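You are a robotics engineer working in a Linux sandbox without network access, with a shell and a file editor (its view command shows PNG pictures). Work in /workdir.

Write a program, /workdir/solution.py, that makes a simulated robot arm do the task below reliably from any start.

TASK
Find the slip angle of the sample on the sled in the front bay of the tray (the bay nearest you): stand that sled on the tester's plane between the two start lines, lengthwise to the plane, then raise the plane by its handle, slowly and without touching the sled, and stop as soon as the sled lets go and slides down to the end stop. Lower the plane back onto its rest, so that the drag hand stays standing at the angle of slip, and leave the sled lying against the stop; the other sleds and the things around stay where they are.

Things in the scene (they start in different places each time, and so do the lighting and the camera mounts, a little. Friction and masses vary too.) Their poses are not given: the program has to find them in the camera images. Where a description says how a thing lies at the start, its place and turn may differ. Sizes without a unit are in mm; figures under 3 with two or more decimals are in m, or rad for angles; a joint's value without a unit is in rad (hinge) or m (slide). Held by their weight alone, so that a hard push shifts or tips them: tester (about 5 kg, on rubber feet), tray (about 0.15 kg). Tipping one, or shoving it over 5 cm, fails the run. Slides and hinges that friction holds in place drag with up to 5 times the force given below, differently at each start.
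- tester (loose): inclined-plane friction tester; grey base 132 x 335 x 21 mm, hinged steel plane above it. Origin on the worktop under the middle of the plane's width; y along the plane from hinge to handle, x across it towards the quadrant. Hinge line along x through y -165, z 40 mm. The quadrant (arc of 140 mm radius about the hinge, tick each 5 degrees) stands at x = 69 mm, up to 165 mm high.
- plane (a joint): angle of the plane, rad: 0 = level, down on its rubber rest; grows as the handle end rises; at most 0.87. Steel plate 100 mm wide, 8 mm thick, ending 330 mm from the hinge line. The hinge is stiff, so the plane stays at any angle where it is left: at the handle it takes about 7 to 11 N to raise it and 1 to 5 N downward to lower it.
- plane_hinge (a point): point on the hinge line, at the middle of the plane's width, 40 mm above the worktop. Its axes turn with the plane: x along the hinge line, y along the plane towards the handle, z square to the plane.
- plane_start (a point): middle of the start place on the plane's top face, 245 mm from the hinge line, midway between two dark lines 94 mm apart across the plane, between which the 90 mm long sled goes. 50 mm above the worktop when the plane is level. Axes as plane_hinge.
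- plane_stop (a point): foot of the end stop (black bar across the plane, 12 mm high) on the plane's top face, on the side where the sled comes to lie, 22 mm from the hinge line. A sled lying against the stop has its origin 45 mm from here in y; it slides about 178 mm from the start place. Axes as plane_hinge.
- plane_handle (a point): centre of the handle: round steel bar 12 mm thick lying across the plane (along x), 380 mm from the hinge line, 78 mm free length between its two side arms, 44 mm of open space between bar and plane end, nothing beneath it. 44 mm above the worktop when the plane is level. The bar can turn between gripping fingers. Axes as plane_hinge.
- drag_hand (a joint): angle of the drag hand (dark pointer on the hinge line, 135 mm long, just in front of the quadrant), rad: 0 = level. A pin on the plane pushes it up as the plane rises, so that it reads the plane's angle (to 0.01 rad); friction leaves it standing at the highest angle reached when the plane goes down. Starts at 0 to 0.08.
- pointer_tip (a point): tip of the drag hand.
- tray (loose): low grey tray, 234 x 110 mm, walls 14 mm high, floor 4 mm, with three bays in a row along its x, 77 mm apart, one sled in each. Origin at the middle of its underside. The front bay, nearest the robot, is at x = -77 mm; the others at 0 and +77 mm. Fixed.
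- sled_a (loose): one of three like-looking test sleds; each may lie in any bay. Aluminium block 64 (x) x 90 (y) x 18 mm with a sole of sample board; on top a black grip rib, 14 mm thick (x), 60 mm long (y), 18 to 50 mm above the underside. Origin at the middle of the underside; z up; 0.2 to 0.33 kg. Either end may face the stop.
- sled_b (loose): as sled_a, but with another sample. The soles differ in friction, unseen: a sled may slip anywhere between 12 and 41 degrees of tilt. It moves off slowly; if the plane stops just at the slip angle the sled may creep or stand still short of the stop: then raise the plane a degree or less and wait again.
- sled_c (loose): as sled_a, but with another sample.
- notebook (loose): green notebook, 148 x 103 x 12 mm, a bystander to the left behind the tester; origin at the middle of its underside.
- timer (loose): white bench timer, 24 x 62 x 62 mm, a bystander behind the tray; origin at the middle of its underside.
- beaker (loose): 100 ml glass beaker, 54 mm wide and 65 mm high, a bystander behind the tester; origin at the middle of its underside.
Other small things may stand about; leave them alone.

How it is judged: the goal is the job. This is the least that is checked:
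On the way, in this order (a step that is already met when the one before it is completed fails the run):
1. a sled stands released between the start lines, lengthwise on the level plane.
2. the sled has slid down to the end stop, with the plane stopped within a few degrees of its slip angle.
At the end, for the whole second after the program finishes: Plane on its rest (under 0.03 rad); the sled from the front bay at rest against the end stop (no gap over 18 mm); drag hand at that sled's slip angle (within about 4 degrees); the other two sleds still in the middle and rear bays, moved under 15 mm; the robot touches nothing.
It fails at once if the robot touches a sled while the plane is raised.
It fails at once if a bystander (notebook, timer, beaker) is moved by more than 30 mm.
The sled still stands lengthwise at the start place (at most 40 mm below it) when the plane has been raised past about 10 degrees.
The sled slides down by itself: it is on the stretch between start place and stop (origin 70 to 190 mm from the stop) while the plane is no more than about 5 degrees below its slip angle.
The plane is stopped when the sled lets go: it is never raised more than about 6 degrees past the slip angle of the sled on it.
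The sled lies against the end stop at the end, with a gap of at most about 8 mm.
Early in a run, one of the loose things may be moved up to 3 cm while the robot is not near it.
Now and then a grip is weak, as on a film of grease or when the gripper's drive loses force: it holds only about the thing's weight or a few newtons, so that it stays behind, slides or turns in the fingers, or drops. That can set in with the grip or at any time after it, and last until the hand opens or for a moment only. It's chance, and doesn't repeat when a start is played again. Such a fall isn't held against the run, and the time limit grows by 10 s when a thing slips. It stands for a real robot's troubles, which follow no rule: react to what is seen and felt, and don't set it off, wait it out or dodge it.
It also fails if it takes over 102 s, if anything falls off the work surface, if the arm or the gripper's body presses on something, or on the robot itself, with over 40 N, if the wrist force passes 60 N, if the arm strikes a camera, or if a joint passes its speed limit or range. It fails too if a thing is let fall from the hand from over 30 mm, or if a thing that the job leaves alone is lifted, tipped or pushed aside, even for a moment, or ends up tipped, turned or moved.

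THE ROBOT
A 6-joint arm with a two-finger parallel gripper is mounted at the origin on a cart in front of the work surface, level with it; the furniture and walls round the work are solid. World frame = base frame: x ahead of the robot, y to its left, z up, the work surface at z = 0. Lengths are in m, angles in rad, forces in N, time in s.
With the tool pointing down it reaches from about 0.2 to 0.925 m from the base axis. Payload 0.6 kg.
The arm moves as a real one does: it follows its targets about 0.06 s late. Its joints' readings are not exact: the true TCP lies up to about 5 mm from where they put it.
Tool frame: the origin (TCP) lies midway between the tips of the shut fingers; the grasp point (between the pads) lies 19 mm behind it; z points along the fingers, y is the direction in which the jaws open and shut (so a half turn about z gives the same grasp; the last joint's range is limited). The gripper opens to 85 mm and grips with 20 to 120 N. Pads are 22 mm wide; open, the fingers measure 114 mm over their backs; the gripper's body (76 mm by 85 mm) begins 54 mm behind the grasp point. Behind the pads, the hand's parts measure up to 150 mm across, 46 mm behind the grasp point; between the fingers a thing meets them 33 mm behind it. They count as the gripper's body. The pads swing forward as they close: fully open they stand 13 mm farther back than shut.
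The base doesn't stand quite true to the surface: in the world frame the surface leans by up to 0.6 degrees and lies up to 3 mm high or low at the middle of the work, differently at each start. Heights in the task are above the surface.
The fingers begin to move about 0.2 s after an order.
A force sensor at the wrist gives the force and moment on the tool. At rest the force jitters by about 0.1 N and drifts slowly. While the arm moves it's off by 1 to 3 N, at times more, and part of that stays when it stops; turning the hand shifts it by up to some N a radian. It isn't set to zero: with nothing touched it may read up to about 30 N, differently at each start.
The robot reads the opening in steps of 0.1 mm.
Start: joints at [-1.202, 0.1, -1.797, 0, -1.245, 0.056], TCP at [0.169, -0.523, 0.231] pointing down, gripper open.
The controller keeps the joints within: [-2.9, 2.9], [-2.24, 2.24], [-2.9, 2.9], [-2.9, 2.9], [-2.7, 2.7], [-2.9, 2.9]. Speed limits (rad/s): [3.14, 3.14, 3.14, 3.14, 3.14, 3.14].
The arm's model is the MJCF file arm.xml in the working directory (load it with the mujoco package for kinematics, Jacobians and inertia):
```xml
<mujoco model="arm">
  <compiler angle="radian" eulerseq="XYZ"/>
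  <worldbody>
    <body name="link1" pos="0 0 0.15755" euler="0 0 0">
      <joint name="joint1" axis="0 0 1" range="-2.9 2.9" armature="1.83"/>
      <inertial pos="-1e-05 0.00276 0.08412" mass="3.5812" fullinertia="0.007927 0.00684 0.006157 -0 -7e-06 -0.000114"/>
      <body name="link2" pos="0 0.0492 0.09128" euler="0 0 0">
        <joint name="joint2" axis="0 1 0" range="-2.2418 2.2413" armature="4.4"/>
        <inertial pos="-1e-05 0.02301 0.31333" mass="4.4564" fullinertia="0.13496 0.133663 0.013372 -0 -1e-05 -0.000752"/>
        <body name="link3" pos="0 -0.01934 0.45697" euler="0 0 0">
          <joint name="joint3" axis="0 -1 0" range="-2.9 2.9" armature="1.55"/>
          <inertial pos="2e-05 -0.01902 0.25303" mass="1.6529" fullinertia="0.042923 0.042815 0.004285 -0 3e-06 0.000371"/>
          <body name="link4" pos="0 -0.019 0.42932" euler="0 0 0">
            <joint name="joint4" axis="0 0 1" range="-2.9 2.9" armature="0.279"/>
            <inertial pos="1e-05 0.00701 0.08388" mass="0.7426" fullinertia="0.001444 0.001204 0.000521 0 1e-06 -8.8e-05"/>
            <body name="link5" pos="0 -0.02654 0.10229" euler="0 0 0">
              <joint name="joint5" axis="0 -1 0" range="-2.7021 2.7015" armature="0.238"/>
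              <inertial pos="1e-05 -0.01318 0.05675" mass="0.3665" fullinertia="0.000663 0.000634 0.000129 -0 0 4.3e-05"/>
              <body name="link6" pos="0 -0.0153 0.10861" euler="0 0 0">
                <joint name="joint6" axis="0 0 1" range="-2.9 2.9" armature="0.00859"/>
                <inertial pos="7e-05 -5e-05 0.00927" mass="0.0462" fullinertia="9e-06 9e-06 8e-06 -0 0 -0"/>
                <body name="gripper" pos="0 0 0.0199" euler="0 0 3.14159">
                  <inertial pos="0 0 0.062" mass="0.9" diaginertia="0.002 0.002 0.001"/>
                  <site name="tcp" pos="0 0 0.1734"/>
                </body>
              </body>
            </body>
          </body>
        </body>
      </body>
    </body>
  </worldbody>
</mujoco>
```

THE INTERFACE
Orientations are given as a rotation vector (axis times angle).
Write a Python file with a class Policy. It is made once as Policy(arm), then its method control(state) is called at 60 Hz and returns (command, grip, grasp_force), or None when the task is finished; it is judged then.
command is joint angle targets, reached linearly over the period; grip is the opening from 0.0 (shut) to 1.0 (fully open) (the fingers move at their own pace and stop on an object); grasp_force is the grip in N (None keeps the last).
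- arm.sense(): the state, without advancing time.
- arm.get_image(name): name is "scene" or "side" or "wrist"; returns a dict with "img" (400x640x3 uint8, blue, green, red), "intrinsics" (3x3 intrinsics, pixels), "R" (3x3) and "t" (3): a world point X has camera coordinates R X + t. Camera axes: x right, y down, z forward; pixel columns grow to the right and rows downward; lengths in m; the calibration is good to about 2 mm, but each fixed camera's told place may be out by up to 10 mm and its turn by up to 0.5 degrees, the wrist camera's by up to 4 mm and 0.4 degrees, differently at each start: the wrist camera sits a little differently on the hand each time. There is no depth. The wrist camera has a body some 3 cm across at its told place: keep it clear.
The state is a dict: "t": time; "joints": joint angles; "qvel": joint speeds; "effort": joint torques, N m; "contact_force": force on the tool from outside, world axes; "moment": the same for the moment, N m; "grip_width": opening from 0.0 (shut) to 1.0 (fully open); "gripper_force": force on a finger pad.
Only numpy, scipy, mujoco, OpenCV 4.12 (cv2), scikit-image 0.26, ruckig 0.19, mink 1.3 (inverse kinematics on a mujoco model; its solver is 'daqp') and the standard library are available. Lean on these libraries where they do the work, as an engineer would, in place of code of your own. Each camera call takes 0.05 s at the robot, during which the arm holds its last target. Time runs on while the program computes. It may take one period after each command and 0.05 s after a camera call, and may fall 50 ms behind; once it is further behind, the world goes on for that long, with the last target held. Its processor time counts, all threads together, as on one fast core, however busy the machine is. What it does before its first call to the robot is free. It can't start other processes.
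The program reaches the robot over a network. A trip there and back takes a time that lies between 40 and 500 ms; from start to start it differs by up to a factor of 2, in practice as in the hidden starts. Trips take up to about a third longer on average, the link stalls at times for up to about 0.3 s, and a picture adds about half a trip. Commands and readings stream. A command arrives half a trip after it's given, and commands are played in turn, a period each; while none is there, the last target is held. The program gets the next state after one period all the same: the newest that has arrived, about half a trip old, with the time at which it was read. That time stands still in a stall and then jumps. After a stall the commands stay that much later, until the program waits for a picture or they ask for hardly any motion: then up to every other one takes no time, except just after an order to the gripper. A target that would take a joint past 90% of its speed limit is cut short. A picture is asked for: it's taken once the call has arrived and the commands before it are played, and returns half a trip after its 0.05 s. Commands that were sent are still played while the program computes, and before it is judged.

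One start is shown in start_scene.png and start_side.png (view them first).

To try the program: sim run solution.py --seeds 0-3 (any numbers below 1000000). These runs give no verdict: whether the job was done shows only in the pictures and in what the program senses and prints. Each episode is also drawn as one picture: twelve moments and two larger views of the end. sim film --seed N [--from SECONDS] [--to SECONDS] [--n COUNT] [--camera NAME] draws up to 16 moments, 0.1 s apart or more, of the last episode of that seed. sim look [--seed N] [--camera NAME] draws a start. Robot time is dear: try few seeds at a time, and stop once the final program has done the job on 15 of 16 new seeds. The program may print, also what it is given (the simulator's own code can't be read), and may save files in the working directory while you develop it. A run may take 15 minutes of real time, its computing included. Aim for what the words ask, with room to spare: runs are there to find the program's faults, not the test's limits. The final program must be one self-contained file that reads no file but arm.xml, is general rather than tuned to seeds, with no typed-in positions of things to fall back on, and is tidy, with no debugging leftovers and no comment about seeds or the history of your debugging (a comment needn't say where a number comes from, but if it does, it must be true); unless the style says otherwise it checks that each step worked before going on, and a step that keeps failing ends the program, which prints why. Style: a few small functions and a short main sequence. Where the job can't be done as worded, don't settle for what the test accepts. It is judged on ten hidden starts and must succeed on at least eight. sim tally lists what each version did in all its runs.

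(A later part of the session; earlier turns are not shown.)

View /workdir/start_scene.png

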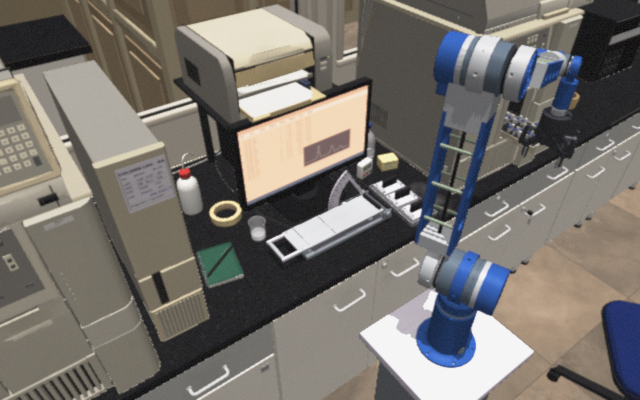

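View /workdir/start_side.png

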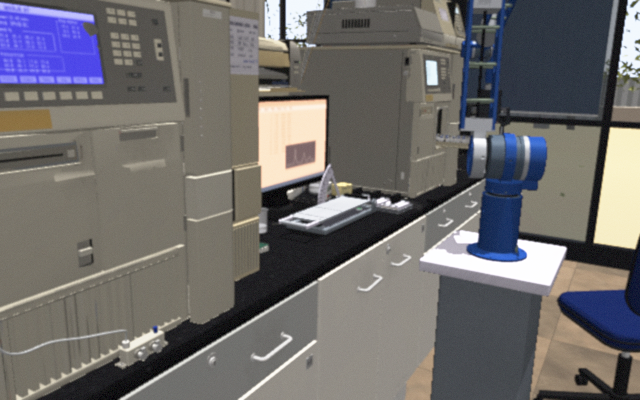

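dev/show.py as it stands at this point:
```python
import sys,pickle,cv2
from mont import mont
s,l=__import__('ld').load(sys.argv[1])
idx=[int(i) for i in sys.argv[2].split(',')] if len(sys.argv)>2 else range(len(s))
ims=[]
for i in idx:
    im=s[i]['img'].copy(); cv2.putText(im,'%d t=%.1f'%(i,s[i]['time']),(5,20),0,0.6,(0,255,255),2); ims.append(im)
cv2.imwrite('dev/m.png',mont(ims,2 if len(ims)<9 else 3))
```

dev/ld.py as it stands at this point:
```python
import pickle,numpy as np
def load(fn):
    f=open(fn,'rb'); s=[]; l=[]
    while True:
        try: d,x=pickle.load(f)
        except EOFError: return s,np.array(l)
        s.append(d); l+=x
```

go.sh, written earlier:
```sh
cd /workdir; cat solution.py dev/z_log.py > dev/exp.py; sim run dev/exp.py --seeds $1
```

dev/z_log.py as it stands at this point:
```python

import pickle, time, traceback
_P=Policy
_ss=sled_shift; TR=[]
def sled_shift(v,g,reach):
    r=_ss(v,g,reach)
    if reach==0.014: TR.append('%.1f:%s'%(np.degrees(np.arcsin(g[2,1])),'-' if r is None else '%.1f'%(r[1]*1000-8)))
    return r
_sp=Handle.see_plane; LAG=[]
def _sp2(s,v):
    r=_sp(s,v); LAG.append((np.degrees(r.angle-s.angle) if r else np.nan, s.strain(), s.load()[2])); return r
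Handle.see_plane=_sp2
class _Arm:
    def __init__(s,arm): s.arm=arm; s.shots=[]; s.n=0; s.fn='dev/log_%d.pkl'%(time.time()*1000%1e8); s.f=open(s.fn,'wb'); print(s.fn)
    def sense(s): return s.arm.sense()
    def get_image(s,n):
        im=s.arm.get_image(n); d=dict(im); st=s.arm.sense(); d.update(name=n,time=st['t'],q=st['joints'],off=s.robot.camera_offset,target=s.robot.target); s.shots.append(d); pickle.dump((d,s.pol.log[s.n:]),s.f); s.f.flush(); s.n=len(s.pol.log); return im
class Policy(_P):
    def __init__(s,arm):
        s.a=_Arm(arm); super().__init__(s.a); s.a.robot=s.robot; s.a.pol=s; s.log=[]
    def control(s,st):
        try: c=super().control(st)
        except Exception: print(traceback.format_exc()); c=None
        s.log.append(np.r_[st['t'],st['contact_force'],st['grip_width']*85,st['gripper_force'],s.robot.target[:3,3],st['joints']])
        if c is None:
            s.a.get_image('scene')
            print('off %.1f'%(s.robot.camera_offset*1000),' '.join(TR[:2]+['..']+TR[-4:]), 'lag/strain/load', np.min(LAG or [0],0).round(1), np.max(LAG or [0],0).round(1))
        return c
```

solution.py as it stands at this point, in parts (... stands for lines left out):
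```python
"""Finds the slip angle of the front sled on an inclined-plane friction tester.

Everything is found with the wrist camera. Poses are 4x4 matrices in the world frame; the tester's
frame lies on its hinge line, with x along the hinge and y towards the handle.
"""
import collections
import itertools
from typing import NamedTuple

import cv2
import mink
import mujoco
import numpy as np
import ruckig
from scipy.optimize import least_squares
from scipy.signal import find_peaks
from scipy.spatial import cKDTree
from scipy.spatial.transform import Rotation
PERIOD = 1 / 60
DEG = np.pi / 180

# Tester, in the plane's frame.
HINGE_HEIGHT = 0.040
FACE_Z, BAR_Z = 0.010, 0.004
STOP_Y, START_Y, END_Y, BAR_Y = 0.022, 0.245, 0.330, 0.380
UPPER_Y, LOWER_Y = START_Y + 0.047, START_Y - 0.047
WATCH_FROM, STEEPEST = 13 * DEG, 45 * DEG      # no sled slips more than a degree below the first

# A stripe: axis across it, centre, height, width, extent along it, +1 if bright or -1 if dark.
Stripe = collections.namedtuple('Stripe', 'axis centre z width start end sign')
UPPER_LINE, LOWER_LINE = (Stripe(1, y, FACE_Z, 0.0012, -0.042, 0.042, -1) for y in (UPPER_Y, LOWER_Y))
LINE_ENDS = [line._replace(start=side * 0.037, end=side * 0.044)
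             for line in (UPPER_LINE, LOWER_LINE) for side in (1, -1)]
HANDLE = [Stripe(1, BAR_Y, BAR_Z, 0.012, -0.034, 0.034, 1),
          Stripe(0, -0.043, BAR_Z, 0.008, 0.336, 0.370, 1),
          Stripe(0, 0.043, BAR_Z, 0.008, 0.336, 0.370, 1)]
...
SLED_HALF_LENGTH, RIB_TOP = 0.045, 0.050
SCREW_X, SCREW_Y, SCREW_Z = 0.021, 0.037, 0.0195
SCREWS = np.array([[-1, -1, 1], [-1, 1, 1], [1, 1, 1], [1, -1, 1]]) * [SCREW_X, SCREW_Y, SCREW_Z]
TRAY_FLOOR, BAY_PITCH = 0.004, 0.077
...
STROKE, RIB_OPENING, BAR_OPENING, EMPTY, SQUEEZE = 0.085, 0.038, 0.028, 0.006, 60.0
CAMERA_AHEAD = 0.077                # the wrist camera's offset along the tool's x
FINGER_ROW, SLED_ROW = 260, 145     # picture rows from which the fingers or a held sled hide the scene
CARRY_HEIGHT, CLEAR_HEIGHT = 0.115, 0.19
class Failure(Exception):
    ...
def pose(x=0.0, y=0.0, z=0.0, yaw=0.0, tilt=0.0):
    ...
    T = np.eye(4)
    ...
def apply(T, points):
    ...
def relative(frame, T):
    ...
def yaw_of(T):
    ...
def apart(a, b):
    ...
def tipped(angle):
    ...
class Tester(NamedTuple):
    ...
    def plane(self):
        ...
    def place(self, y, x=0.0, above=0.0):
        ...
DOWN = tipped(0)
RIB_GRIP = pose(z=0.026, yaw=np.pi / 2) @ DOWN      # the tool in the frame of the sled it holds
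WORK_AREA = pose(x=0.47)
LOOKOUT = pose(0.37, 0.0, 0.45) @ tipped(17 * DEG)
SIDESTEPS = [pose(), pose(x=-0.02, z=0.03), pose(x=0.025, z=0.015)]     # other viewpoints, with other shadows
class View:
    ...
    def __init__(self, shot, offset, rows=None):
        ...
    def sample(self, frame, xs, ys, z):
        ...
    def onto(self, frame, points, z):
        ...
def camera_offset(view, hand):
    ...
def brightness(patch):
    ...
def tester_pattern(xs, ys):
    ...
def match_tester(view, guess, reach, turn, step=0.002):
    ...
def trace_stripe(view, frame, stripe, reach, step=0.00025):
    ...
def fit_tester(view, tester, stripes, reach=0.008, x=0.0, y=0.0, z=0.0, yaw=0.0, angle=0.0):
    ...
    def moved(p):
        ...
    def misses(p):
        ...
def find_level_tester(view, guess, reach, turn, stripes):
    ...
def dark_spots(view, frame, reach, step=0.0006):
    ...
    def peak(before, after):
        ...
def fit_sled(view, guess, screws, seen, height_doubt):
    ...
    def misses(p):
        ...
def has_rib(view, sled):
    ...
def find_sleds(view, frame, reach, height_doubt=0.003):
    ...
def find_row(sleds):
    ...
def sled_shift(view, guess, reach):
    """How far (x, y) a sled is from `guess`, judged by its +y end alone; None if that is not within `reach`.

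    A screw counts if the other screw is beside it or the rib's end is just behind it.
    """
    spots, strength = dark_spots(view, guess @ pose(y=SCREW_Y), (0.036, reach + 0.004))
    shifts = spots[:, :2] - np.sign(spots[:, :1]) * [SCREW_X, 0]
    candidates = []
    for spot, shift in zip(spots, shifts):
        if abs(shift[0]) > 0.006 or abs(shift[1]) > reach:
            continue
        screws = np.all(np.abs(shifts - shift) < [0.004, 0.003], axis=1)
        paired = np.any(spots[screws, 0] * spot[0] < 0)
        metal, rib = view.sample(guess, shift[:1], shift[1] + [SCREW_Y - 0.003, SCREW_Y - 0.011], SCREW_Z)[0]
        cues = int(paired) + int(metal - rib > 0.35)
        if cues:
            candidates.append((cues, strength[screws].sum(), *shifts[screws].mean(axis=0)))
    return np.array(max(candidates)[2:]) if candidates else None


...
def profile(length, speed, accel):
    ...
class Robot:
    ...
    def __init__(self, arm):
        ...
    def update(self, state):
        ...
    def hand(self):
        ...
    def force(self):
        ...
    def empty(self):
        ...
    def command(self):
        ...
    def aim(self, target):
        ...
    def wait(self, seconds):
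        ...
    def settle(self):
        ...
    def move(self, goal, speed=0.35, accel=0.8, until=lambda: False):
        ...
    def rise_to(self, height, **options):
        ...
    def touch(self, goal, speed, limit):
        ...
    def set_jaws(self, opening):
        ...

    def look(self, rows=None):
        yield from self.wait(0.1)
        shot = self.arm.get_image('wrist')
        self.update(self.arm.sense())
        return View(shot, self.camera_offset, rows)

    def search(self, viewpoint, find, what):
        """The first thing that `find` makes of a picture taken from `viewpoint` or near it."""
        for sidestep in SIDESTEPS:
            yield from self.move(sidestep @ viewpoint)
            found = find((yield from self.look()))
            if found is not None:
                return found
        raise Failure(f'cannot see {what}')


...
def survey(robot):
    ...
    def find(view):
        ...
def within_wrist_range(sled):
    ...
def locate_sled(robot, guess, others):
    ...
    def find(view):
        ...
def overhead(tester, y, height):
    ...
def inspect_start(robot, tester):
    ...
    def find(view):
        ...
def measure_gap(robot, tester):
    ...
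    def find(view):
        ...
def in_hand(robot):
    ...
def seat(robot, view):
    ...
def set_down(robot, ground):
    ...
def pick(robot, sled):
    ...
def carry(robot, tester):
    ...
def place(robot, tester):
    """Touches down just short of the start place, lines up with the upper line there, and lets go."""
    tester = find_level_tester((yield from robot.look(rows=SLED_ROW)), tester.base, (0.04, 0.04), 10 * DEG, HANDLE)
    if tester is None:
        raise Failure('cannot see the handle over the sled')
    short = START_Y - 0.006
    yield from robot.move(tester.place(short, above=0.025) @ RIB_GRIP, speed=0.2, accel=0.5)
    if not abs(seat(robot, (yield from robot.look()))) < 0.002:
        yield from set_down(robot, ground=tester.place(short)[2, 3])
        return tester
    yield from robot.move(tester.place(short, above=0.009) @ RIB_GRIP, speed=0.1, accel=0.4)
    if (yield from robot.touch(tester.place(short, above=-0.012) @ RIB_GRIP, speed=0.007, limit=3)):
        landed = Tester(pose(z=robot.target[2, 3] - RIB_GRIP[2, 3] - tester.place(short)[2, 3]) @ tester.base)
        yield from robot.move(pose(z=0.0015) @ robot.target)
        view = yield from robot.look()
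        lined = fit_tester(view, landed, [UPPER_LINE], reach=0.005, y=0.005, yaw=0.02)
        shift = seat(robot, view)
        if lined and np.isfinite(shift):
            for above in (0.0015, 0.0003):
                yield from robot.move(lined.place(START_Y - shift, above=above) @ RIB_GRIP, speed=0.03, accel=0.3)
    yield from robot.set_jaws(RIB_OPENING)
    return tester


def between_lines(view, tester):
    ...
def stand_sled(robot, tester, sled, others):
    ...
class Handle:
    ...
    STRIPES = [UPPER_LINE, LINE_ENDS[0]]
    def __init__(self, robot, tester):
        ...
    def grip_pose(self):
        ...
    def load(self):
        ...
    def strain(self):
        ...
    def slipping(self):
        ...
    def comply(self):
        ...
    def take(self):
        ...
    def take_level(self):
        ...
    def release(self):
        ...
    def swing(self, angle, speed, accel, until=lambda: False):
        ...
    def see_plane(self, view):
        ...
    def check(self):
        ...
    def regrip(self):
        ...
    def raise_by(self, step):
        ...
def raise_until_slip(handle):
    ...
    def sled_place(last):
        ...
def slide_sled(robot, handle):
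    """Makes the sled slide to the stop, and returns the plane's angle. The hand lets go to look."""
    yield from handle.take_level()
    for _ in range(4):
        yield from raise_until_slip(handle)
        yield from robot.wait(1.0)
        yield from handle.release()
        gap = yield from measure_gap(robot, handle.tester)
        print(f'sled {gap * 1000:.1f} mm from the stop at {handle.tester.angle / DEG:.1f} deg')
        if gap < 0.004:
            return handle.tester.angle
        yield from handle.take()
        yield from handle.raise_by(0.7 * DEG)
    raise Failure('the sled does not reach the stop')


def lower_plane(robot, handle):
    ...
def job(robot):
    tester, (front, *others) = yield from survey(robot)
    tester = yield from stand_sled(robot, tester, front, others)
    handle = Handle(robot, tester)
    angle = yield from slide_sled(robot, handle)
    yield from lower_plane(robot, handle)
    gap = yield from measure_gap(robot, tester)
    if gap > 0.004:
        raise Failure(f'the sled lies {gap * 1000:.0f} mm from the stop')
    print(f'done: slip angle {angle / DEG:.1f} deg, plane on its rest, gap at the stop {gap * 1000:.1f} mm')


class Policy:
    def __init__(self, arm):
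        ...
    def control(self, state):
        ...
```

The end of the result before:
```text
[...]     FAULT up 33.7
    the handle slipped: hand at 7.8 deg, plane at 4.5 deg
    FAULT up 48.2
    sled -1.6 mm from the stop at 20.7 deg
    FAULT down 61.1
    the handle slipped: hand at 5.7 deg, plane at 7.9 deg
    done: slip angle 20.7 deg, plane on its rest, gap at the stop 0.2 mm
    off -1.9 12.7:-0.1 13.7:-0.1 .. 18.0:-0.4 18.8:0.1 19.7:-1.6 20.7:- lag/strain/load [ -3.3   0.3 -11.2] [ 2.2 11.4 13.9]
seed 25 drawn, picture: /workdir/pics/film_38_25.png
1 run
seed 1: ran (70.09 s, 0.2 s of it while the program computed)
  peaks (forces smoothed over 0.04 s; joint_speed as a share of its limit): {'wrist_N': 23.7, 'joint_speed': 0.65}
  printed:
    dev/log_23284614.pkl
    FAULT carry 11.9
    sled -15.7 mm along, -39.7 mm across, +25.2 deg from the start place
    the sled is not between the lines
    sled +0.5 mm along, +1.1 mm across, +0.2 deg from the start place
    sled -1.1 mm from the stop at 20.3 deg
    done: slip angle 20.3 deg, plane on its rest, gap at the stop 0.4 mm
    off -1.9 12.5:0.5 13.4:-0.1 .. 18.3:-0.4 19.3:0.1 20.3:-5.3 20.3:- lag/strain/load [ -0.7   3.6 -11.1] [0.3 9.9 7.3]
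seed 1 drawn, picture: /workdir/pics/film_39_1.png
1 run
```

```bash
cd /workdir; python - <<'E'
s=open('solution.py').read()
def rep(a,b):
    global s
    assert a in s,a
    s=s.replace(a,b)
rep("WATCH_FROM, STEEPEST = 13 * DEG, 45 * DEG      # no sled slips more than a degree below the first",
    "WATCH_FROM, STEEPEST = 13 * DEG, 45 * DEG       # sleds slip between 12 and 41 degrees\nSTOP_GAP = 0.004                                # widest measured gap that counts as against the stop")
rep("if gap < 0.004:","if gap < STOP_GAP:")
rep("if gap > 0.004:","if gap >= STOP_GAP:")
rep("abs(shift[0]) > 0.006 or","abs(shift[0]) > 0.008 or")
rep("""    yield from robot.move(tester.place(short, above=0.025) @ RIB_GRIP, speed=0.2, accel=0.5)
""","""    yield from robot.move(tester.place(short, above=0.032) @ RIB_GRIP, speed=0.2, accel=0.5, until=robot.empty)
""")
rep("speed=0.1, accel=0.4)\n    if (yield from robot.touch(tester.place","speed=0.1, accel=0.5, until=robot.empty)\n    if not robot.empty() and (yield from robot.touch(tester.place")
rep("""    if not robot.empty() and (yield from robot.touch(tester.place(short, above=-0.012) @ RIB_GRIP, speed=0.007, limit=3)):
""","""    deepest = tester.place(short, above=-0.012) @ RIB_GRIP
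    if not robot.empty() and (yield from robot.touch(deepest, speed=0.007, limit=3)):
""")
open('solution.py','w').write(s)
E
sed -n '/^# -* looking round/,$p' solution.py; awk 'length>120{print FILENAME":"FNR}' solution.py; wc -l solution.py
```

```text
# ---------------------------------------------------------------- looking round

def survey(robot):
    """The tester and the row of sleds, seen from high above the work area."""
    def find(view):
        tester = find_level_tester(view, WORK_AREA @ pose(y=-0.1, z=HINGE_HEIGHT), (0.14, 0.2), 40 * DEG,
                                   HANDLE + [UPPER_LINE, LOWER_LINE])
        row = find_row(find_sleds(view, WORK_AREA @ pose(z=TRAY_FLOOR), (0.18, 0.48)))
        return (tester, row) if tester and row else None

    yield from robot.move(LOOKOUT, speed=0.45, accel=1.0)
    robot.camera_offset = camera_offset((yield from robot.look()), robot.hand())
    return (yield from robot.search(LOOKOUT, find, 'the tester and the three sleds'))


def within_wrist_range(sled):
    """The sled's pose, turned end for end if the last joint could not otherwise line up with it."""
    return sled @ pose(yaw=np.pi) if yaw_of(sled) - np.arctan2(sled[1, 3], sled[0, 3]) > 1.2 else sled


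def locate_sled(robot, guess, others):
    """Pose of the sled near `guess`, at whatever height, from straight above it."""
    def find(view):
        for z in sorted([0.0, 0.025, 0.05], key=lambda z: abs(z - guess[2, 3])):
            sleds = [sled for sled in find_sleds(view, pose(*guess[:2, 3], z), (0.15, 0.15), height_doubt=0.01)
                     if all(apart(sled, other) > 0.04 for other in others)]
            if sleds:
                return within_wrist_range(sleds[0])
        return None

    robot.opening = RIB_OPENING
    for _ in range(3):
        yield from robot.rise_to(CLEAR_HEIGHT)
        sled = yield from robot.search(pose(z=0.16) @ guess @ RIB_GRIP, find, 'the sled')
        if apart(sled, guess) < 0.035 and abs(yaw_of(relative(guess, sled))) < 15 * DEG:
            return sled
        guess = sled
    raise Failure('the sled is not where it was just seen')


def overhead(tester, y, height):
    """Upright hand whose camera has the plane's whole width in view, y from the hinge."""
    return tester.base @ pose(0.025 - CAMERA_AHEAD, y, height - tester.base[2, 3]) @ DOWN


def inspect_start(robot, tester):
    """The level tester, fitted anew to its handle, and a picture of the start place."""
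    def find(view):
        found = fit_tester(view, tester, HANDLE + LINE_ENDS[:2], x=0.01, y=0.01, z=0.003, yaw=0.02)
        return (found, view) if found else None

    viewpoint = overhead(tester, 0.28, 0.15)
    yield from robot.rise_to(viewpoint[2, 3])
    return (yield from robot.search(viewpoint, find, 'the handle'))


def measure_gap(robot, tester):
    """The gap between the sled and the end stop."""
    def find(view):
        seen = fit_tester(view, tester, [LOWER_LINE], y=0.005) or tester
        sleds = find_sleds(view, seen.place(0.16), (0.06, 0.15), height_doubt=0.001)
        return relative(seen.plane, sleds[0])[1, 3] - SLED_HALF_LENGTH - STOP_Y if sleds else None

    sine = np.sin(tester.angle)
    viewpoint = overhead(tester, 0.14 - 0.2 * sine, max(CLEAR_HEIGHT + 0.04, HINGE_HEIGHT + BAR_Y * sine + 0.06))
    yield from robot.rise_to(min(viewpoint[2, 3], robot.target[2, 3] + 0.04))
    return (yield from robot.search(viewpoint, find, 'the sled on the plane'))


# ---------------------------------------------------------------- standing the sled on the plane

def in_hand(robot):
    """Where the sled is if it sits in the fingers as meant."""
    return robot.hand() @ np.linalg.inv(RIB_GRIP)


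def seat(robot, view):
    """How far along the sled appears from that place; this changes if it slides or turns. NaN if it is gone."""
    shift = None if robot.empty() else sled_shift(view, in_hand(robot), reach=0.015)
    return np.nan if shift is None else shift[1]


def set_down(robot, ground):
    """Lowers whatever is left in the fingers until it stands at about height `ground`, and lets go."""
    if not robot.empty():
        goal = pose(z=ground + RIB_GRIP[2, 3] - robot.target[2, 3]) @ robot.target
        if robot.target[2, 3] > goal[2, 3] + 0.028:
            yield from robot.move(pose(z=0.028) @ goal, speed=0.15, accel=0.4)
        yield from robot.touch(pose(z=-0.008) @ goal, speed=0.01, limit=4)
    yield from robot.set_jaws(RIB_OPENING)


def pick(robot, sled):
    """Lifts the sled by its rib; returns whether it came along. If not, it is let go again."""
    yield from robot.move(pose(z=0.035) @ sled @ RIB_GRIP)
    if (yield from robot.touch(sled @ RIB_GRIP, speed=0.035, limit=6)):
        yield from robot.move(pose(z=0.005) @ robot.target)
    yield from robot.set_jaws(0)
    gripped = seat(robot, (yield from robot.look()))
    for height in (robot.target[2, 3] + 0.016, CARRY_HEIGHT):
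        yield from robot.rise_to(height, speed=0.2, accel=0.5, until=robot.empty)
        if not abs(seat(robot, (yield from robot.look())) - gripped) < 0.002:
            yield from set_down(robot, ground=sled[2, 3])
            return False
    return True


def carry(robot, tester):
    """Brings the sled over the plane's upper end, low and clear of the quadrant; returns whether it is still held."""
    above = CARRY_HEIGHT - RIB_GRIP[2, 3] - HINGE_HEIGHT - FACE_Z
    stations = [tester.place(0.07, x=-0.022, above=above), tester.place(0.28, x=-0.01, above=above)]
    if relative(tester.base, robot.target)[1, 3] > 0.07:
        stations = stations[1:]
    for station in stations:
        if (yield from robot.move(station @ RIB_GRIP, speed=0.25, accel=0.6, until=robot.empty)):
            yield from robot.set_jaws(RIB_OPENING)
            return False
    return True


def place(robot, tester):
    """Touches down just short of the start place, lines up with the upper line there, and lets go."""
    tester = find_level_tester((yield from robot.look(rows=SLED_ROW)), tester.base, (0.04, 0.04), 10 * DEG, HANDLE)
    if tester is None:
        raise Failure('cannot see the handle over the sled')
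    short = START_Y - 0.006
    yield from robot.move(tester.place(short, above=0.032) @ RIB_GRIP, speed=0.2, accel=0.5, until=robot.empty)
    if not abs(seat(robot, (yield from robot.look()))) < 0.002:
        yield from set_down(robot, ground=tester.place(short)[2, 3])
        return tester
    yield from robot.move(tester.place(short, above=0.009) @ RIB_GRIP, speed=0.1, accel=0.5, until=robot.empty)
    deepest = tester.place(short, above=-0.012) @ RIB_GRIP
    if not robot.empty() and (yield from robot.touch(deepest, speed=0.007, limit=3)):
        landed = Tester(pose(z=robot.target[2, 3] - RIB_GRIP[2, 3] - tester.place(short)[2, 3]) @ tester.base)
        yield from robot.move(pose(z=0.0015) @ robot.target)
        view = yield from robot.look()
        lined = fit_tester(view, landed, [UPPER_LINE], reach=0.005, y=0.005, yaw=0.02)
        shift = seat(robot, view)
        if lined and np.isfinite(shift):
            for above in (0.0015, 0.0003):
                yield from robot.move(lined.place(START_Y - shift, above=above) @ RIB_GRIP, speed=0.03, accel=0.3)
    yield from robot.set_jaws(RIB_OPENING)
    return tester


def between_lines(view, tester):
    """Whether a sled stands lengthwise between the start lines."""
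    tester = fit_tester(view, tester, LINE_ENDS, reach=0.002, y=0.002) or tester
    for sled in find_sleds(view, tester.place(START_Y), (0.05, 0.07), height_doubt=0.0005):
        error = relative(tester.place(START_Y), sled)
        print(f'sled {error[1, 3] * 1000:+.1f} mm along, {error[0, 3] * 1000:+.1f} mm across, '
              f'{yaw_of(error) / DEG:+.1f} deg from the start place')
        return abs(error[1, 3]) < 0.002 and abs(error[0, 3]) < 0.006 and abs(yaw_of(error)) < 2 * DEG
    return False


def stand_sled(robot, tester, sled, others):
    """Stands the sled between the start lines, fetching it anew from wherever it may slip to."""
    for _ in range(4):
        sled = yield from locate_sled(robot, sled, others)
        if not (yield from pick(robot, sled)):
            print('the sled slipped on lifting')
        elif not (yield from carry(robot, tester)):
            print('the sled dropped on the way')
            sled = pose(*robot.hand()[:2, 3], yaw=yaw_of(tester.base))
        else:
            tester = yield from place(robot, tester)
            tester, view = yield from inspect_start(robot, tester)
            if between_lines(view, tester):
                return tester
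            print('the sled is not between the lines')
            sled = tester.place(START_Y)
    raise Failure('cannot stand the sled between the start lines')


# ---------------------------------------------------------------- working the handle

class Handle:
    """Moves the plane. `angle` is the hand's place on its arc; `tester` is the plane as last seen."""

    STRIPES = [UPPER_LINE, LINE_ENDS[0]]

    def __init__(self, robot, tester):
        self.robot, self.tester, self.hinge = robot, tester, tester.base
        self.angle, self.slips = tester.angle, 0
        self.tare = np.zeros(3)
        self.give = self.sound_give = np.zeros(2)       # how far the hand has yielded across its arc

    def grip_pose(self):
        """The tool's pose on the bar.

        The hand is tipped towards the robot and at first towards the hinge, which keeps wrist and knuckles
        off the furniture beyond the handle. As the plane rises it leans back, so that the camera sees the sled.
        """
        lean = np.interp(self.angle / DEG, [0, 8, 13, 21], [-13, -2, 12, 20]) * DEG
        bar = self.hinge @ pose(tilt=self.angle) @ pose(self.give[0], BAR_Y + self.give[1], BAR_Z)
        return bar @ pose(tilt=-lean) @ tipped(25 * DEG) @ pose(z=0.017)

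    def load(self):
        """Force on the hand, in the plane's axes."""
        return (self.robot.force() - self.tare) @ (self.hinge @ pose(tilt=self.angle))[:3, :3]

    def strain(self):
        return np.linalg.norm(self.load()[:2])

    def slipping(self):
        """The bar has left the fingers, or is wedging them aside as it slides along the pads."""
        return self.robot.empty() or self.strain() > 20

    def comply(self):
        """The next command, giving way a little to forces across the arc."""
        load = self.load()
        if np.linalg.norm(load) > 48:
            raise Failure('the plane is jammed')
        self.give = self.give + PERIOD * 1e-4 * (load - np.clip(load, -2.5, 2.5))[:2]
        return self.robot.aim(self.grip_pose())

    def take(self):
        """Grips the bar at the angle where the plane was last seen."""
        self.angle, self.give = self.tester.angle, self.sound_give
        self.robot.opening = BAR_OPENING
        for back in (0.08, 0.035):
            yield from self.robot.move(self.grip_pose() @ pose(z=-back))
        if (yield from self.robot.touch(self.grip_pose(), speed=0.035, limit=8)):
            raise Failure('something is in the way at the handle')
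        yield from self.robot.settle()
        self.tare = self.robot.force()
        yield from self.robot.set_jaws(0)
        for _ in range(120):
            if self.strain() > 6:
                yield self.comply()

    def take_level(self):
        """The first grip: the level plane also shows the camera's error in height."""
        yield from self.take()
        self.tester = fit_tester((yield from self.robot.look()), self.tester, self.STRIPES, z=0.005) or self.tester

    def release(self):
        yield from self.robot.set_jaws(BAR_OPENING)
        yield from self.robot.move(self.robot.target @ pose(z=-0.063))

    def swing(self, angle, speed, accel, until=lambda: False):
        """Follows the arc unless the grip slips; returns whether `until` cut it short."""
        start = self.angle
        for part in profile(abs(angle - start) * BAR_Y, speed, accel):
            if until() or self.slipping():
                return until()
            self.angle = start + part * (angle - start)
            yield self.comply()
        return False

    def see_plane(self, view):
        """The plane, somewhere between the hand's angle and where it was last seen; or None."""
        for angle in np.linspace(self.angle, self.tester.angle, int(abs(self.angle - self.tester.angle) / DEG) + 2):
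            if seen := fit_tester(view, self.tester._replace(angle=angle), self.STRIPES, reach=0.006, angle=0.05):
                return seen
        return None

    def check(self):
        """A picture from the grip, once it shows that the plane has come along. A slipped grip is renewed."""
        while True:
            view = yield from self.robot.look()
            seen = self.see_plane(view)
            self.tester = seen or self.tester
            if seen and abs(seen.angle - self.angle) < 1.4 * DEG and not self.slipping():
                self.sound_give = self.give
                return view
            yield from self.regrip()

    def regrip(self):
        print(f'the handle slipped: hand at {self.angle / DEG:.1f} deg, plane at {self.tester.angle / DEG:.1f} deg')
        self.slips += 1
        yield from self.release()
        if self.slips > 4:
            raise Failure('the handle keeps slipping')
        yield from self.take()

    def raise_by(self, step):
        if self.angle + step > STEEPEST:
            raise Failure('the sled has not slipped at the steepest angle')
        yield from self.swing(self.angle + step, speed=0.035, accel=0.25)


def raise_until_slip(handle):
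    """Raises the plane a degree at a time, and holds it whenever the sled moves, until the sled is out of sight."""
    def sled_place(last):
        view = yield from handle.check()
        shift = sled_shift(view, handle.tester.place(last - 0.008), reach=0.014)
        return None if shift is None else last - 0.008 + shift[1]

    while handle.angle < WATCH_FROM - 2.7 * DEG:
        yield from handle.raise_by(2.6 * DEG)
        yield from handle.check()
    if handle.angle < WATCH_FROM:
        yield from handle.raise_by(WATCH_FROM - handle.angle)
    last = START_Y
    while (now := (yield from sled_place(last))) is not None:
        moving = last - now > 0.0025
        if moving:
            yield from handle.robot.wait(1.0)
            if (now := (yield from sled_place(now))) is None:
                return
        last = now
        yield from handle.raise_by(0.5 * DEG if moving else DEG)


def slide_sled(robot, handle):
    """Makes the sled slide to the stop, and returns the plane's angle. The hand lets go to look."""
    yield from handle.take_level()
    for _ in range(4):
        yield from raise_until_slip(handle)
        yield from robot.wait(1.0)
        yield from handle.release()
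        gap = yield from measure_gap(robot, handle.tester)
        print(f'sled {gap * 1000:.1f} mm from the stop at {handle.tester.angle / DEG:.1f} deg')
        if gap < STOP_GAP:
            return handle.tester.angle
        yield from handle.take()
        yield from handle.raise_by(0.7 * DEG)
    raise Failure('the sled does not reach the stop')


def lower_plane(robot, handle):
    """Lowers the plane until it is both felt and seen to be on its rest."""
    near = 1.2 * DEG
    yield from handle.take()
    while True:
        while handle.tester.angle > near + 0.5 * DEG:
            yield from handle.swing(handle.angle - min(5 * DEG, handle.tester.angle - near), speed=0.1, accel=0.45)
            yield from handle.check()
        yield from robot.settle()
        pressed = max(handle.load()[2], 4) + 5
        felt = yield from handle.swing(handle.angle - 3 * DEG, speed=0.005, accel=0.1,
                                       until=lambda: handle.load()[2] > pressed)
        if felt:
            yield from robot.move(robot.hand(), speed=0.05)
        yield from handle.check()
        if felt and handle.tester.angle < DEG:
            break
        yield from handle.regrip()
    yield from handle.release()


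# ---------------------------------------------------------------- the job

def job(robot):
    tester, (front, *others) = yield from survey(robot)
    tester = yield from stand_sled(robot, tester, front, others)
    handle = Handle(robot, tester)
    angle = yield from slide_sled(robot, handle)
    yield from lower_plane(robot, handle)
    gap = yield from measure_gap(robot, tester)
    if gap >= STOP_GAP:
        raise Failure(f'the sled lies {gap * 1000:.0f} mm from the stop')
    print(f'done: slip angle {angle / DEG:.1f} deg, plane on its rest, gap at the stop {gap * 1000:.1f} mm')


class Policy:
    def __init__(self, arm):
        self.robot = Robot(arm)
        self.commands = job(self.robot)

    def control(self, state):
        self.robot.update(state)
        try:
            return next(self.commands, None)
        except Failure as reason:
            print(f'stopped: {reason}')
            return None
801 solution.py
```

```bash
cd /workdir; python - <<'E'
s=open('solution.py').read()
def rep(a,b):
    global s
    assert a in s,a
    s=s.replace(a,b)
rep("def search(self, viewpoint, find, what):","def search(self, viewpoint, find, what, rows=None):")
rep("found = find((yield from self.look()))","found = find((yield from self.look(rows)))")
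rep("""    tester = find_level_tester((yield from robot.look(rows=SLED_ROW)), tester.base, (0.04, 0.04), 10 * DEG, HANDLE)
    if tester is None:
        raise Failure('cannot see the handle over the sled')
""","""    find = functools.partial(find_level_tester, guess=tester.base, reach=(0.04, 0.04), turn=10 * DEG, stripes=HANDLE)
    tester = yield from robot.search(robot.target, find, 'the handle over the sled', rows=SLED_ROW)
""")
rep("import itertools","import functools\nimport itertools")
rep("""        for back in (0.08, 0.035):
            yield from self.robot.move(self.grip_pose() @ pose(z=-back))
        if (yield from self.robot.touch(self.grip_pose(), speed=0.035, limit=8)):
            raise""","""        yield from self.robot.move(self.grip_pose() @ pose(z=-0.08))
        for speed in (0.035, 0.015):
            yield from self.robot.move(self.grip_pose() @ pose(z=-0.035))
            if not (yield from self.robot.touch(self.grip_pose(), speed, limit=8)):
                break
        else:
            raise""")
rep('''"""How far along the sled appears from that place; this changes if it slides or turns. NaN if it is gone."""''',
    '''"""The held sled's apparent lengthwise offset, which changes if it slides or turns. NaN if it is gone."""''')
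rep('''    """Makes the sled slide to the stop, and returns the plane's angle. The hand lets go to look."""''',
    '''    """Makes the sled slide to the stop, and returns the plane's angle.

    The stop cannot be seen from the handle, so the hand lets go to look; the stiff hinge holds the plane.
    """''')
open('solution.py','w').write(s)
E
sim run solution.py --seeds 100-107 | grep -v -e printed
```

```text
seed 100: ran (64.69 s, 0.24 s of it while the program computed)
  peaks (forces smoothed over 0.04 s; joint_speed as a share of its limit): {'wrist_N': 24.12, 'joint_speed': 0.64}
    sled -0.3 mm along, +0.5 mm across, -0.3 deg from the start place
    sled -1.7 mm from the stop at 30.3 deg
    done: slip angle 30.3 deg, plane on its rest, gap at the stop 0.8 mm
seed 101: ran (70.42 s, 0.24 s of it while the program computed)
  peaks (forces smoothed over 0.04 s; joint_speed as a share of its limit): {'wrist_N': 23.41, 'joint_speed': 0.65}
    sled +0.3 mm along, +0.5 mm across, +0.1 deg from the start place
    sled -1.4 mm from the stop at 29.2 deg
    done: slip angle 29.2 deg, plane on its rest, gap at the stop -0.1 mm
seed 102: ran (78.91 s, 0.27 s of it while the program computed)
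  peaks (forces smoothed over 0.04 s; joint_speed as a share of its limit): {'wrist_N': 21.4, 'joint_speed': 0.68}
    the sled slipped on lifting
    sled +0.3 mm along, +1.3 mm across, +0.1 deg from the start place
    sled -0.9 mm from the stop at 29.6 deg
    done: slip angle 29.6 deg, plane on its rest, gap at the stop 0.6 mm
seed 103: ran (77.92 s, 0.24 s of it while the program computed)
  peaks (forces smoothed over 0.04 s; joint_speed as a share of its limit): {'wrist_N': 24.68, 'joint_speed': 0.7}
    sled +0.1 mm along, +0.5 mm across, -0.2 deg from the start place
    sled -1.5 mm from the stop at 36.8 deg
    done: slip angle 36.8 deg, plane on its rest, gap at the stop 0.8 mm
seed 104: ran (59.62 s, 0.2 s of it while the program computed)
  peaks (forces smoothed over 0.04 s; joint_speed as a share of its limit): {'wrist_N': 32.44, 'joint_speed': 0.67}
    sled +0.1 mm along, +1.1 mm across, +0.2 deg from the start place
    sled -1.0 mm from the stop at 20.6 deg
    done: slip angle 20.6 deg, plane on its rest, gap at the stop 0.5 mm
seed 105: ran (70.47 s, 0.17 s of it while the program computed)
  peaks (forces smoothed over 0.04 s; joint_speed as a share of its limit): {'wrist_N': 14.6, 'joint_speed': 0.67}
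    sled +0.3 mm along, +0.1 mm across, +0.5 deg from the start place
    sled 178.1 mm from the stop at 12.5 deg
    sled 178.2 mm from the stop at 13.0 deg
    sled 178.0 mm from the stop at 13.6 deg
    sled 177.9 mm from the stop at 14.1 deg
    stopped: the sled does not reach the stop
seed 106: ran (68.48 s, 0.17 s of it while the program computed)
  peaks (forces smoothed over 0.04 s; joint_speed as a share of its limit): {'wrist_N': 23.99, 'joint_speed': 0.64}
    sled +0.0 mm along, -0.6 mm across, -0.1 deg from the start place
    sled -0.4 mm from the stop at 27.4 deg
    done: slip angle 27.4 deg, plane on its rest, gap at the stop 0.8 mm
seed 107: ran (63.95 s, 0.22 s of it while the program computed)
  peaks (forces smoothed over 0.04 s; joint_speed as a share of its limit): {'wrist_N': 39.36, 'joint_speed': 0.67}
    the sled slipped on lifting
    sled +0.1 mm along, +0.9 mm across, +0.3 deg from the start place
    sled -1.2 mm from the stop at 21.3 deg
    done: slip angle 21.3 deg, plane on its rest, gap at the stop 0.3 mm
seed 100 drawn, picture: /workdir/pics/film_47_100.png
seed 101 drawn, picture: /workdir/pics/film_47_101.png
seed 102 drawn, picture: /workdir/pics/film_47_102.png
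seed 103 drawn, picture: /workdir/pics/film_47_103.png
seed 104 drawn, picture: /workdir/pics/film_47_104.png
seed 105 drawn, picture: /workdir/pics/film_47_105.png
seed 106 drawn, picture: /workdir/pics/film_47_106.png
seed 107 drawn, picture: /workdir/pics/film_47_107.png
8 run
```

```bash
cd /workdir; mkdir -p dev/old; sh dev/go.sh 105,107 2>&1 | grep -v -e drawn -e printed; sim film --seed 107 --from 6 --to 14 --n 12 --camera wrist >/dev/null; ls -t pics | head -3
```

```text
seed 105: ran (70.13 s, 0.19 s of it while the program computed)
  peaks (forces smoothed over 0.04 s; joint_speed as a share of its limit): {'wrist_N': 14.71, 'joint_speed': 0.67}
    dev/log_23687422.pkl
    sled +0.4 mm along, +0.1 mm across, +0.5 deg from the start place
    sled 178.1 mm from the stop at 12.5 deg
    sled 178.3 mm from the stop at 13.0 deg
    sled 178.2 mm from the stop at 13.6 deg
    sled 178.0 mm from the stop at 14.1 deg
    stopped: the sled does not reach the stop
    off 4.0 12.5:- 13.0:- .. 12.5:- 13.0:- 13.6:- 14.1:- lag/strain/load [ -0.5   5.7 -11.4] [ -0.1   8.2 -10.1]
seed 107: ran (56.93 s, 0.2 s of it while the program computed)
  peaks (forces smoothed over 0.04 s; joint_speed as a share of its limit): {'wrist_N': 23.78, 'joint_speed': 0.67}
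    dev/log_23687415.pkl
    sled +0.2 mm along, +0.9 mm across, +0.3 deg from the start place
    sled -1.1 mm from the stop at 21.3 deg
    done: slip angle 21.3 deg, plane on its rest, gap at the stop 0.4 mm
    off 1.6 12.5:0.4 13.5:-0.0 .. 19.3:-0.1 20.3:-0.0 21.2:-6.1 21.3:- lag/strain/load [ -0.8   2.5 -11.5] [ 0.1 10.  11.6]
2 run
part_0_107.png
film_49_107.png
film_49_105.png
```

```bash
cd /workdir; python dev/show.py dev/log_23687422.pkl 8,14,16,20; cat > dev/t12.py <<'E'
import sys,glob
sys.path.insert(0,'.')
from solution import *
from ld import load
s,l=load('dev/log_23687422.pkl')
print([(i,round(d['time'],1)) for i,d in enumerate(s)])
E
python dev/t12.py
```

View /workdir/dev/m.png

View /workdir/pics/film_47_107.png

```text
[(0, 2.1), (1, 2.5), (2, 4.8), (3, 8.1), (4, 8.8), (5, 10.0), (6, 13.4), (7, 14.3), (8, 17.7), (9, 21.8), (10, 26.1), (11, 27.2), (12, 28.2), (13, 29.3), (14, 30.4), (15, 31.4), (16, 35.9), (17, 40.8), (18, 45.3), (19, 50.1), (20, 54.6), (21, 59.5), (22, 64.0), (23, 68.7)]
```

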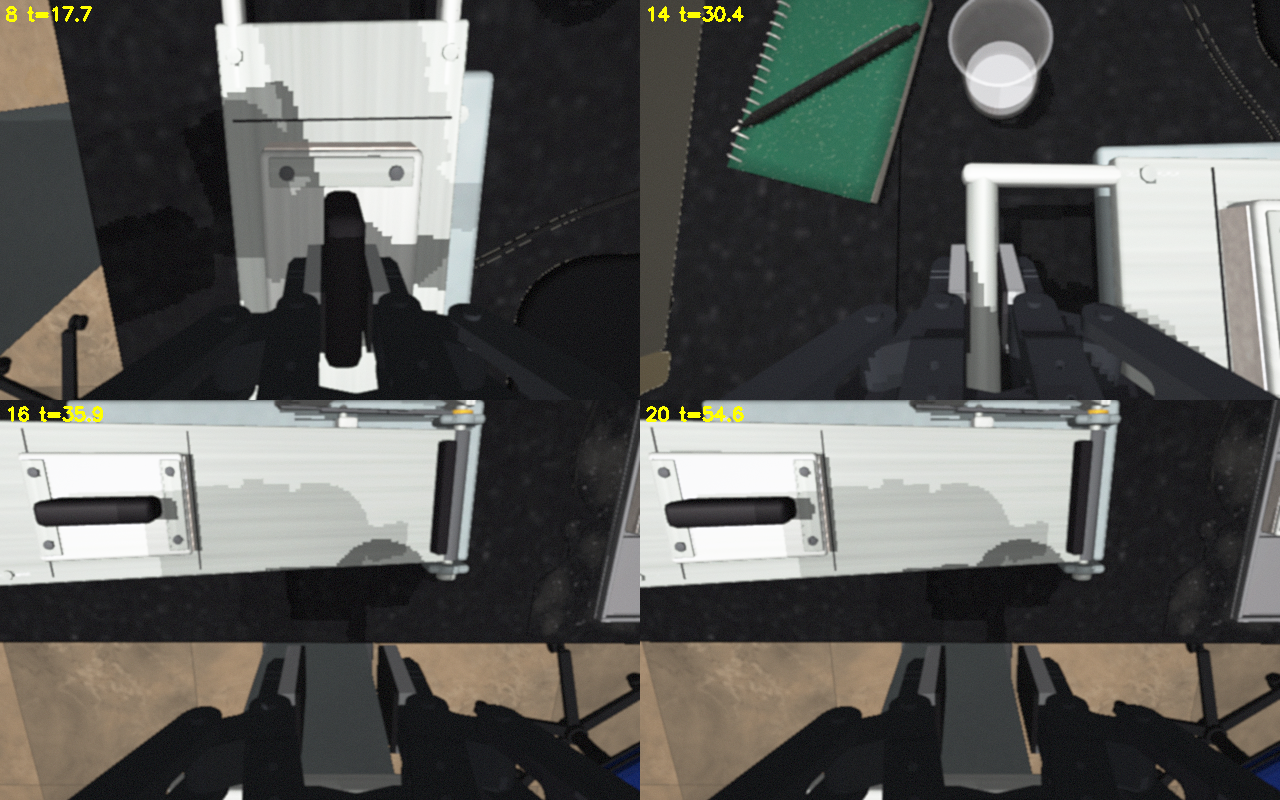

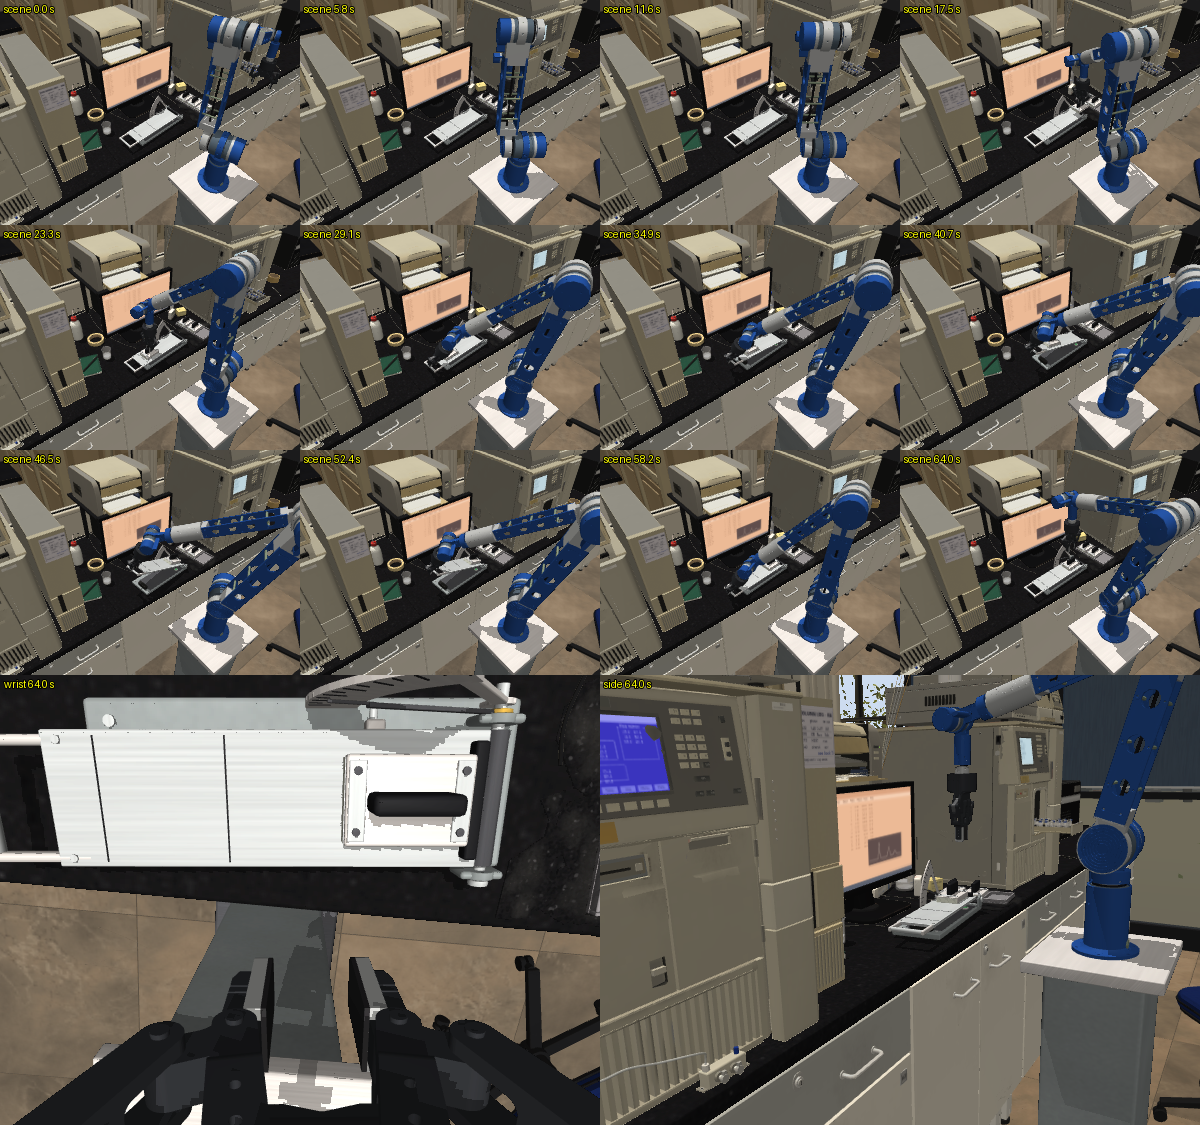

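```bash
cd /workdir; python - <<'E'
s=open('solution.py').read()
def rep(a,b):
    global s
    assert a in s,a
    s=s.replace(a,b)
rep("""    STRIPES = [UPPER_LINE, LINE_ENDS[0]]
""","""    STRIPES = [UPPER_LINE, LINE_ENDS[0]]
    LEVEL_LEAN = -13 * DEG
""")
rep("""        self.tare = np.zeros(3)
""","""        self.watch_lean, self.tare = 12 * DEG, np.zeros(3)
""")
rep("""        lean = np.interp(self.angle / DEG, [0, 8, 13, 21], [-13, -2, 12, 20]) * DEG
""","""        lean = np.interp(self.angle, [0, 7 * DEG, WATCH_FROM, WATCH_FROM + 8 * DEG],
                         [self.LEVEL_LEAN, -3 * DEG, self.watch_lean, self.watch_lean + 8 * DEG])
""")
rep('''        """The first grip: the level plane also shows the camera's error in height."""
        yield from self.take()
        self.tester = fit_tester((yield from self.robot.look()), self.tester, self.STRIPES, z=0.005) or self.tester
''','''        """The first grip. Its picture shows the camera's error in height, and the lean needed to see the sled."""
        yield from self.take()
        view = yield from self.robot.look()
        self.tester = fit_tester(view, self.tester, self.STRIPES, z=0.005) or self.tester
        bar = self.tester.plane @ pose(0, BAR_Y, BAR_Z)
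        while self.watch_lean < 26 * DEG:
            sled = bar @ pose(tilt=self.watch_lean - self.LEVEL_LEAN) @ pose(0, START_Y - BAR_Y, FACE_Z - BAR_Z)
            if np.isfinite(view.sample(sled, [-SCREW_X, SCREW_X], [SCREW_Y - 0.009], SCREW_Z)).all():
                break
            self.watch_lean += DEG
''')
rep("speed=0.01, limit=4)","speed=0.007, limit=3)")
rep("near = 1.2 * DEG","near = 1.1 * DEG")
rep("max(handle.load()[2], 4) + 5","max(handle.load()[2], 4) + 4")
rep("speed=0.005, accel=0.1,","speed=0.0035, accel=0.1,")
open('solution.py','w').write(s)
s=open('dev/z_log.py').read()
s=s.replace("r=_sp(s,v);","r=_sp(s,v); WL[0]=s.watch_lean/DEG; WL[1]=r and r.angle/DEG;").replace("LAG=[]","LAG=[]; WL=[0,0]").replace("'lag/strain/load'","'lean,end',np.round(WL,1),'lag/strain/load'")
open('dev/z_log.py','w').write(s)
E
sh dev/go.sh 105,8,9 | grep -v -e drawn -e printed
```

```text
seed 105: ran (60.19 s, 0.18 s of it while the program computed)
  peaks (forces smoothed over 0.04 s; joint_speed as a share of its limit): {'wrist_N': 19.26, 'joint_speed': 0.67}
    dev/log_23843105.pkl
    sled +0.7 mm along, +0.5 mm across, +0.6 deg from the start place
    sled -0.6 mm from the stop at 19.3 deg
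    done: slip angle 19.3 deg, plane on its rest, gap at the stop 0.6 mm
    off 4.0 12.5:1.0 13.4:-0.0 .. 17.3:0.0 18.3:-0.1 19.3:-3.2 19.3:- lean,end [17. -0.] lag/strain/load [ -0.7   3.3 -11.8] [ 0.6 10.7 13.9]
seed 8: ran (56.69 s, 0.22 s of it while the program computed)
  peaks (forces smoothed over 0.04 s; joint_speed as a share of its limit): {'wrist_N': 18.76, 'joint_speed': 0.65}
    dev/log_23843350.pkl
    sled +0.0 mm along, +1.3 mm across, +0.0 deg from the start place
    sled -1.5 mm from the stop at 19.6 deg
    done: slip angle 19.6 deg, plane on its rest, gap at the stop 0.7 mm
    off -0.7 12.6:-0.7 13.7:0.1 .. 17.6:-0.2 18.6:0.1 19.6:-3.1 19.6:- lean,end [13. -0.] lag/strain/load [ -0.4   3.3 -10.4] [ 0.5 10.2 13.4]
seed 9: ran (77.46 s, 0.19 s of it while the program computed)
  peaks (forces smoothed over 0.04 s; joint_speed as a share of its limit): {'wrist_N': 22.21, 'joint_speed': 0.65}
    dev/log_23843128.pkl
    sled +0.1 mm along, +0.7 mm across, +0.2 deg from the start place
    sled -1.4 mm from the stop at 38.1 deg
    done: slip angle 38.1 deg, plane on its rest, gap at the stop 0.4 mm
    off 2.6 12.6:-0.2 13.5:0.0 .. 36.2:0.0 37.1:-0.0 38.1:-3.4 38.1:- lean,end [16. -0.] lag/strain/load [ -0.9   4.1 -12. ] [ 0.1 12.7 12.7]
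3 run
```

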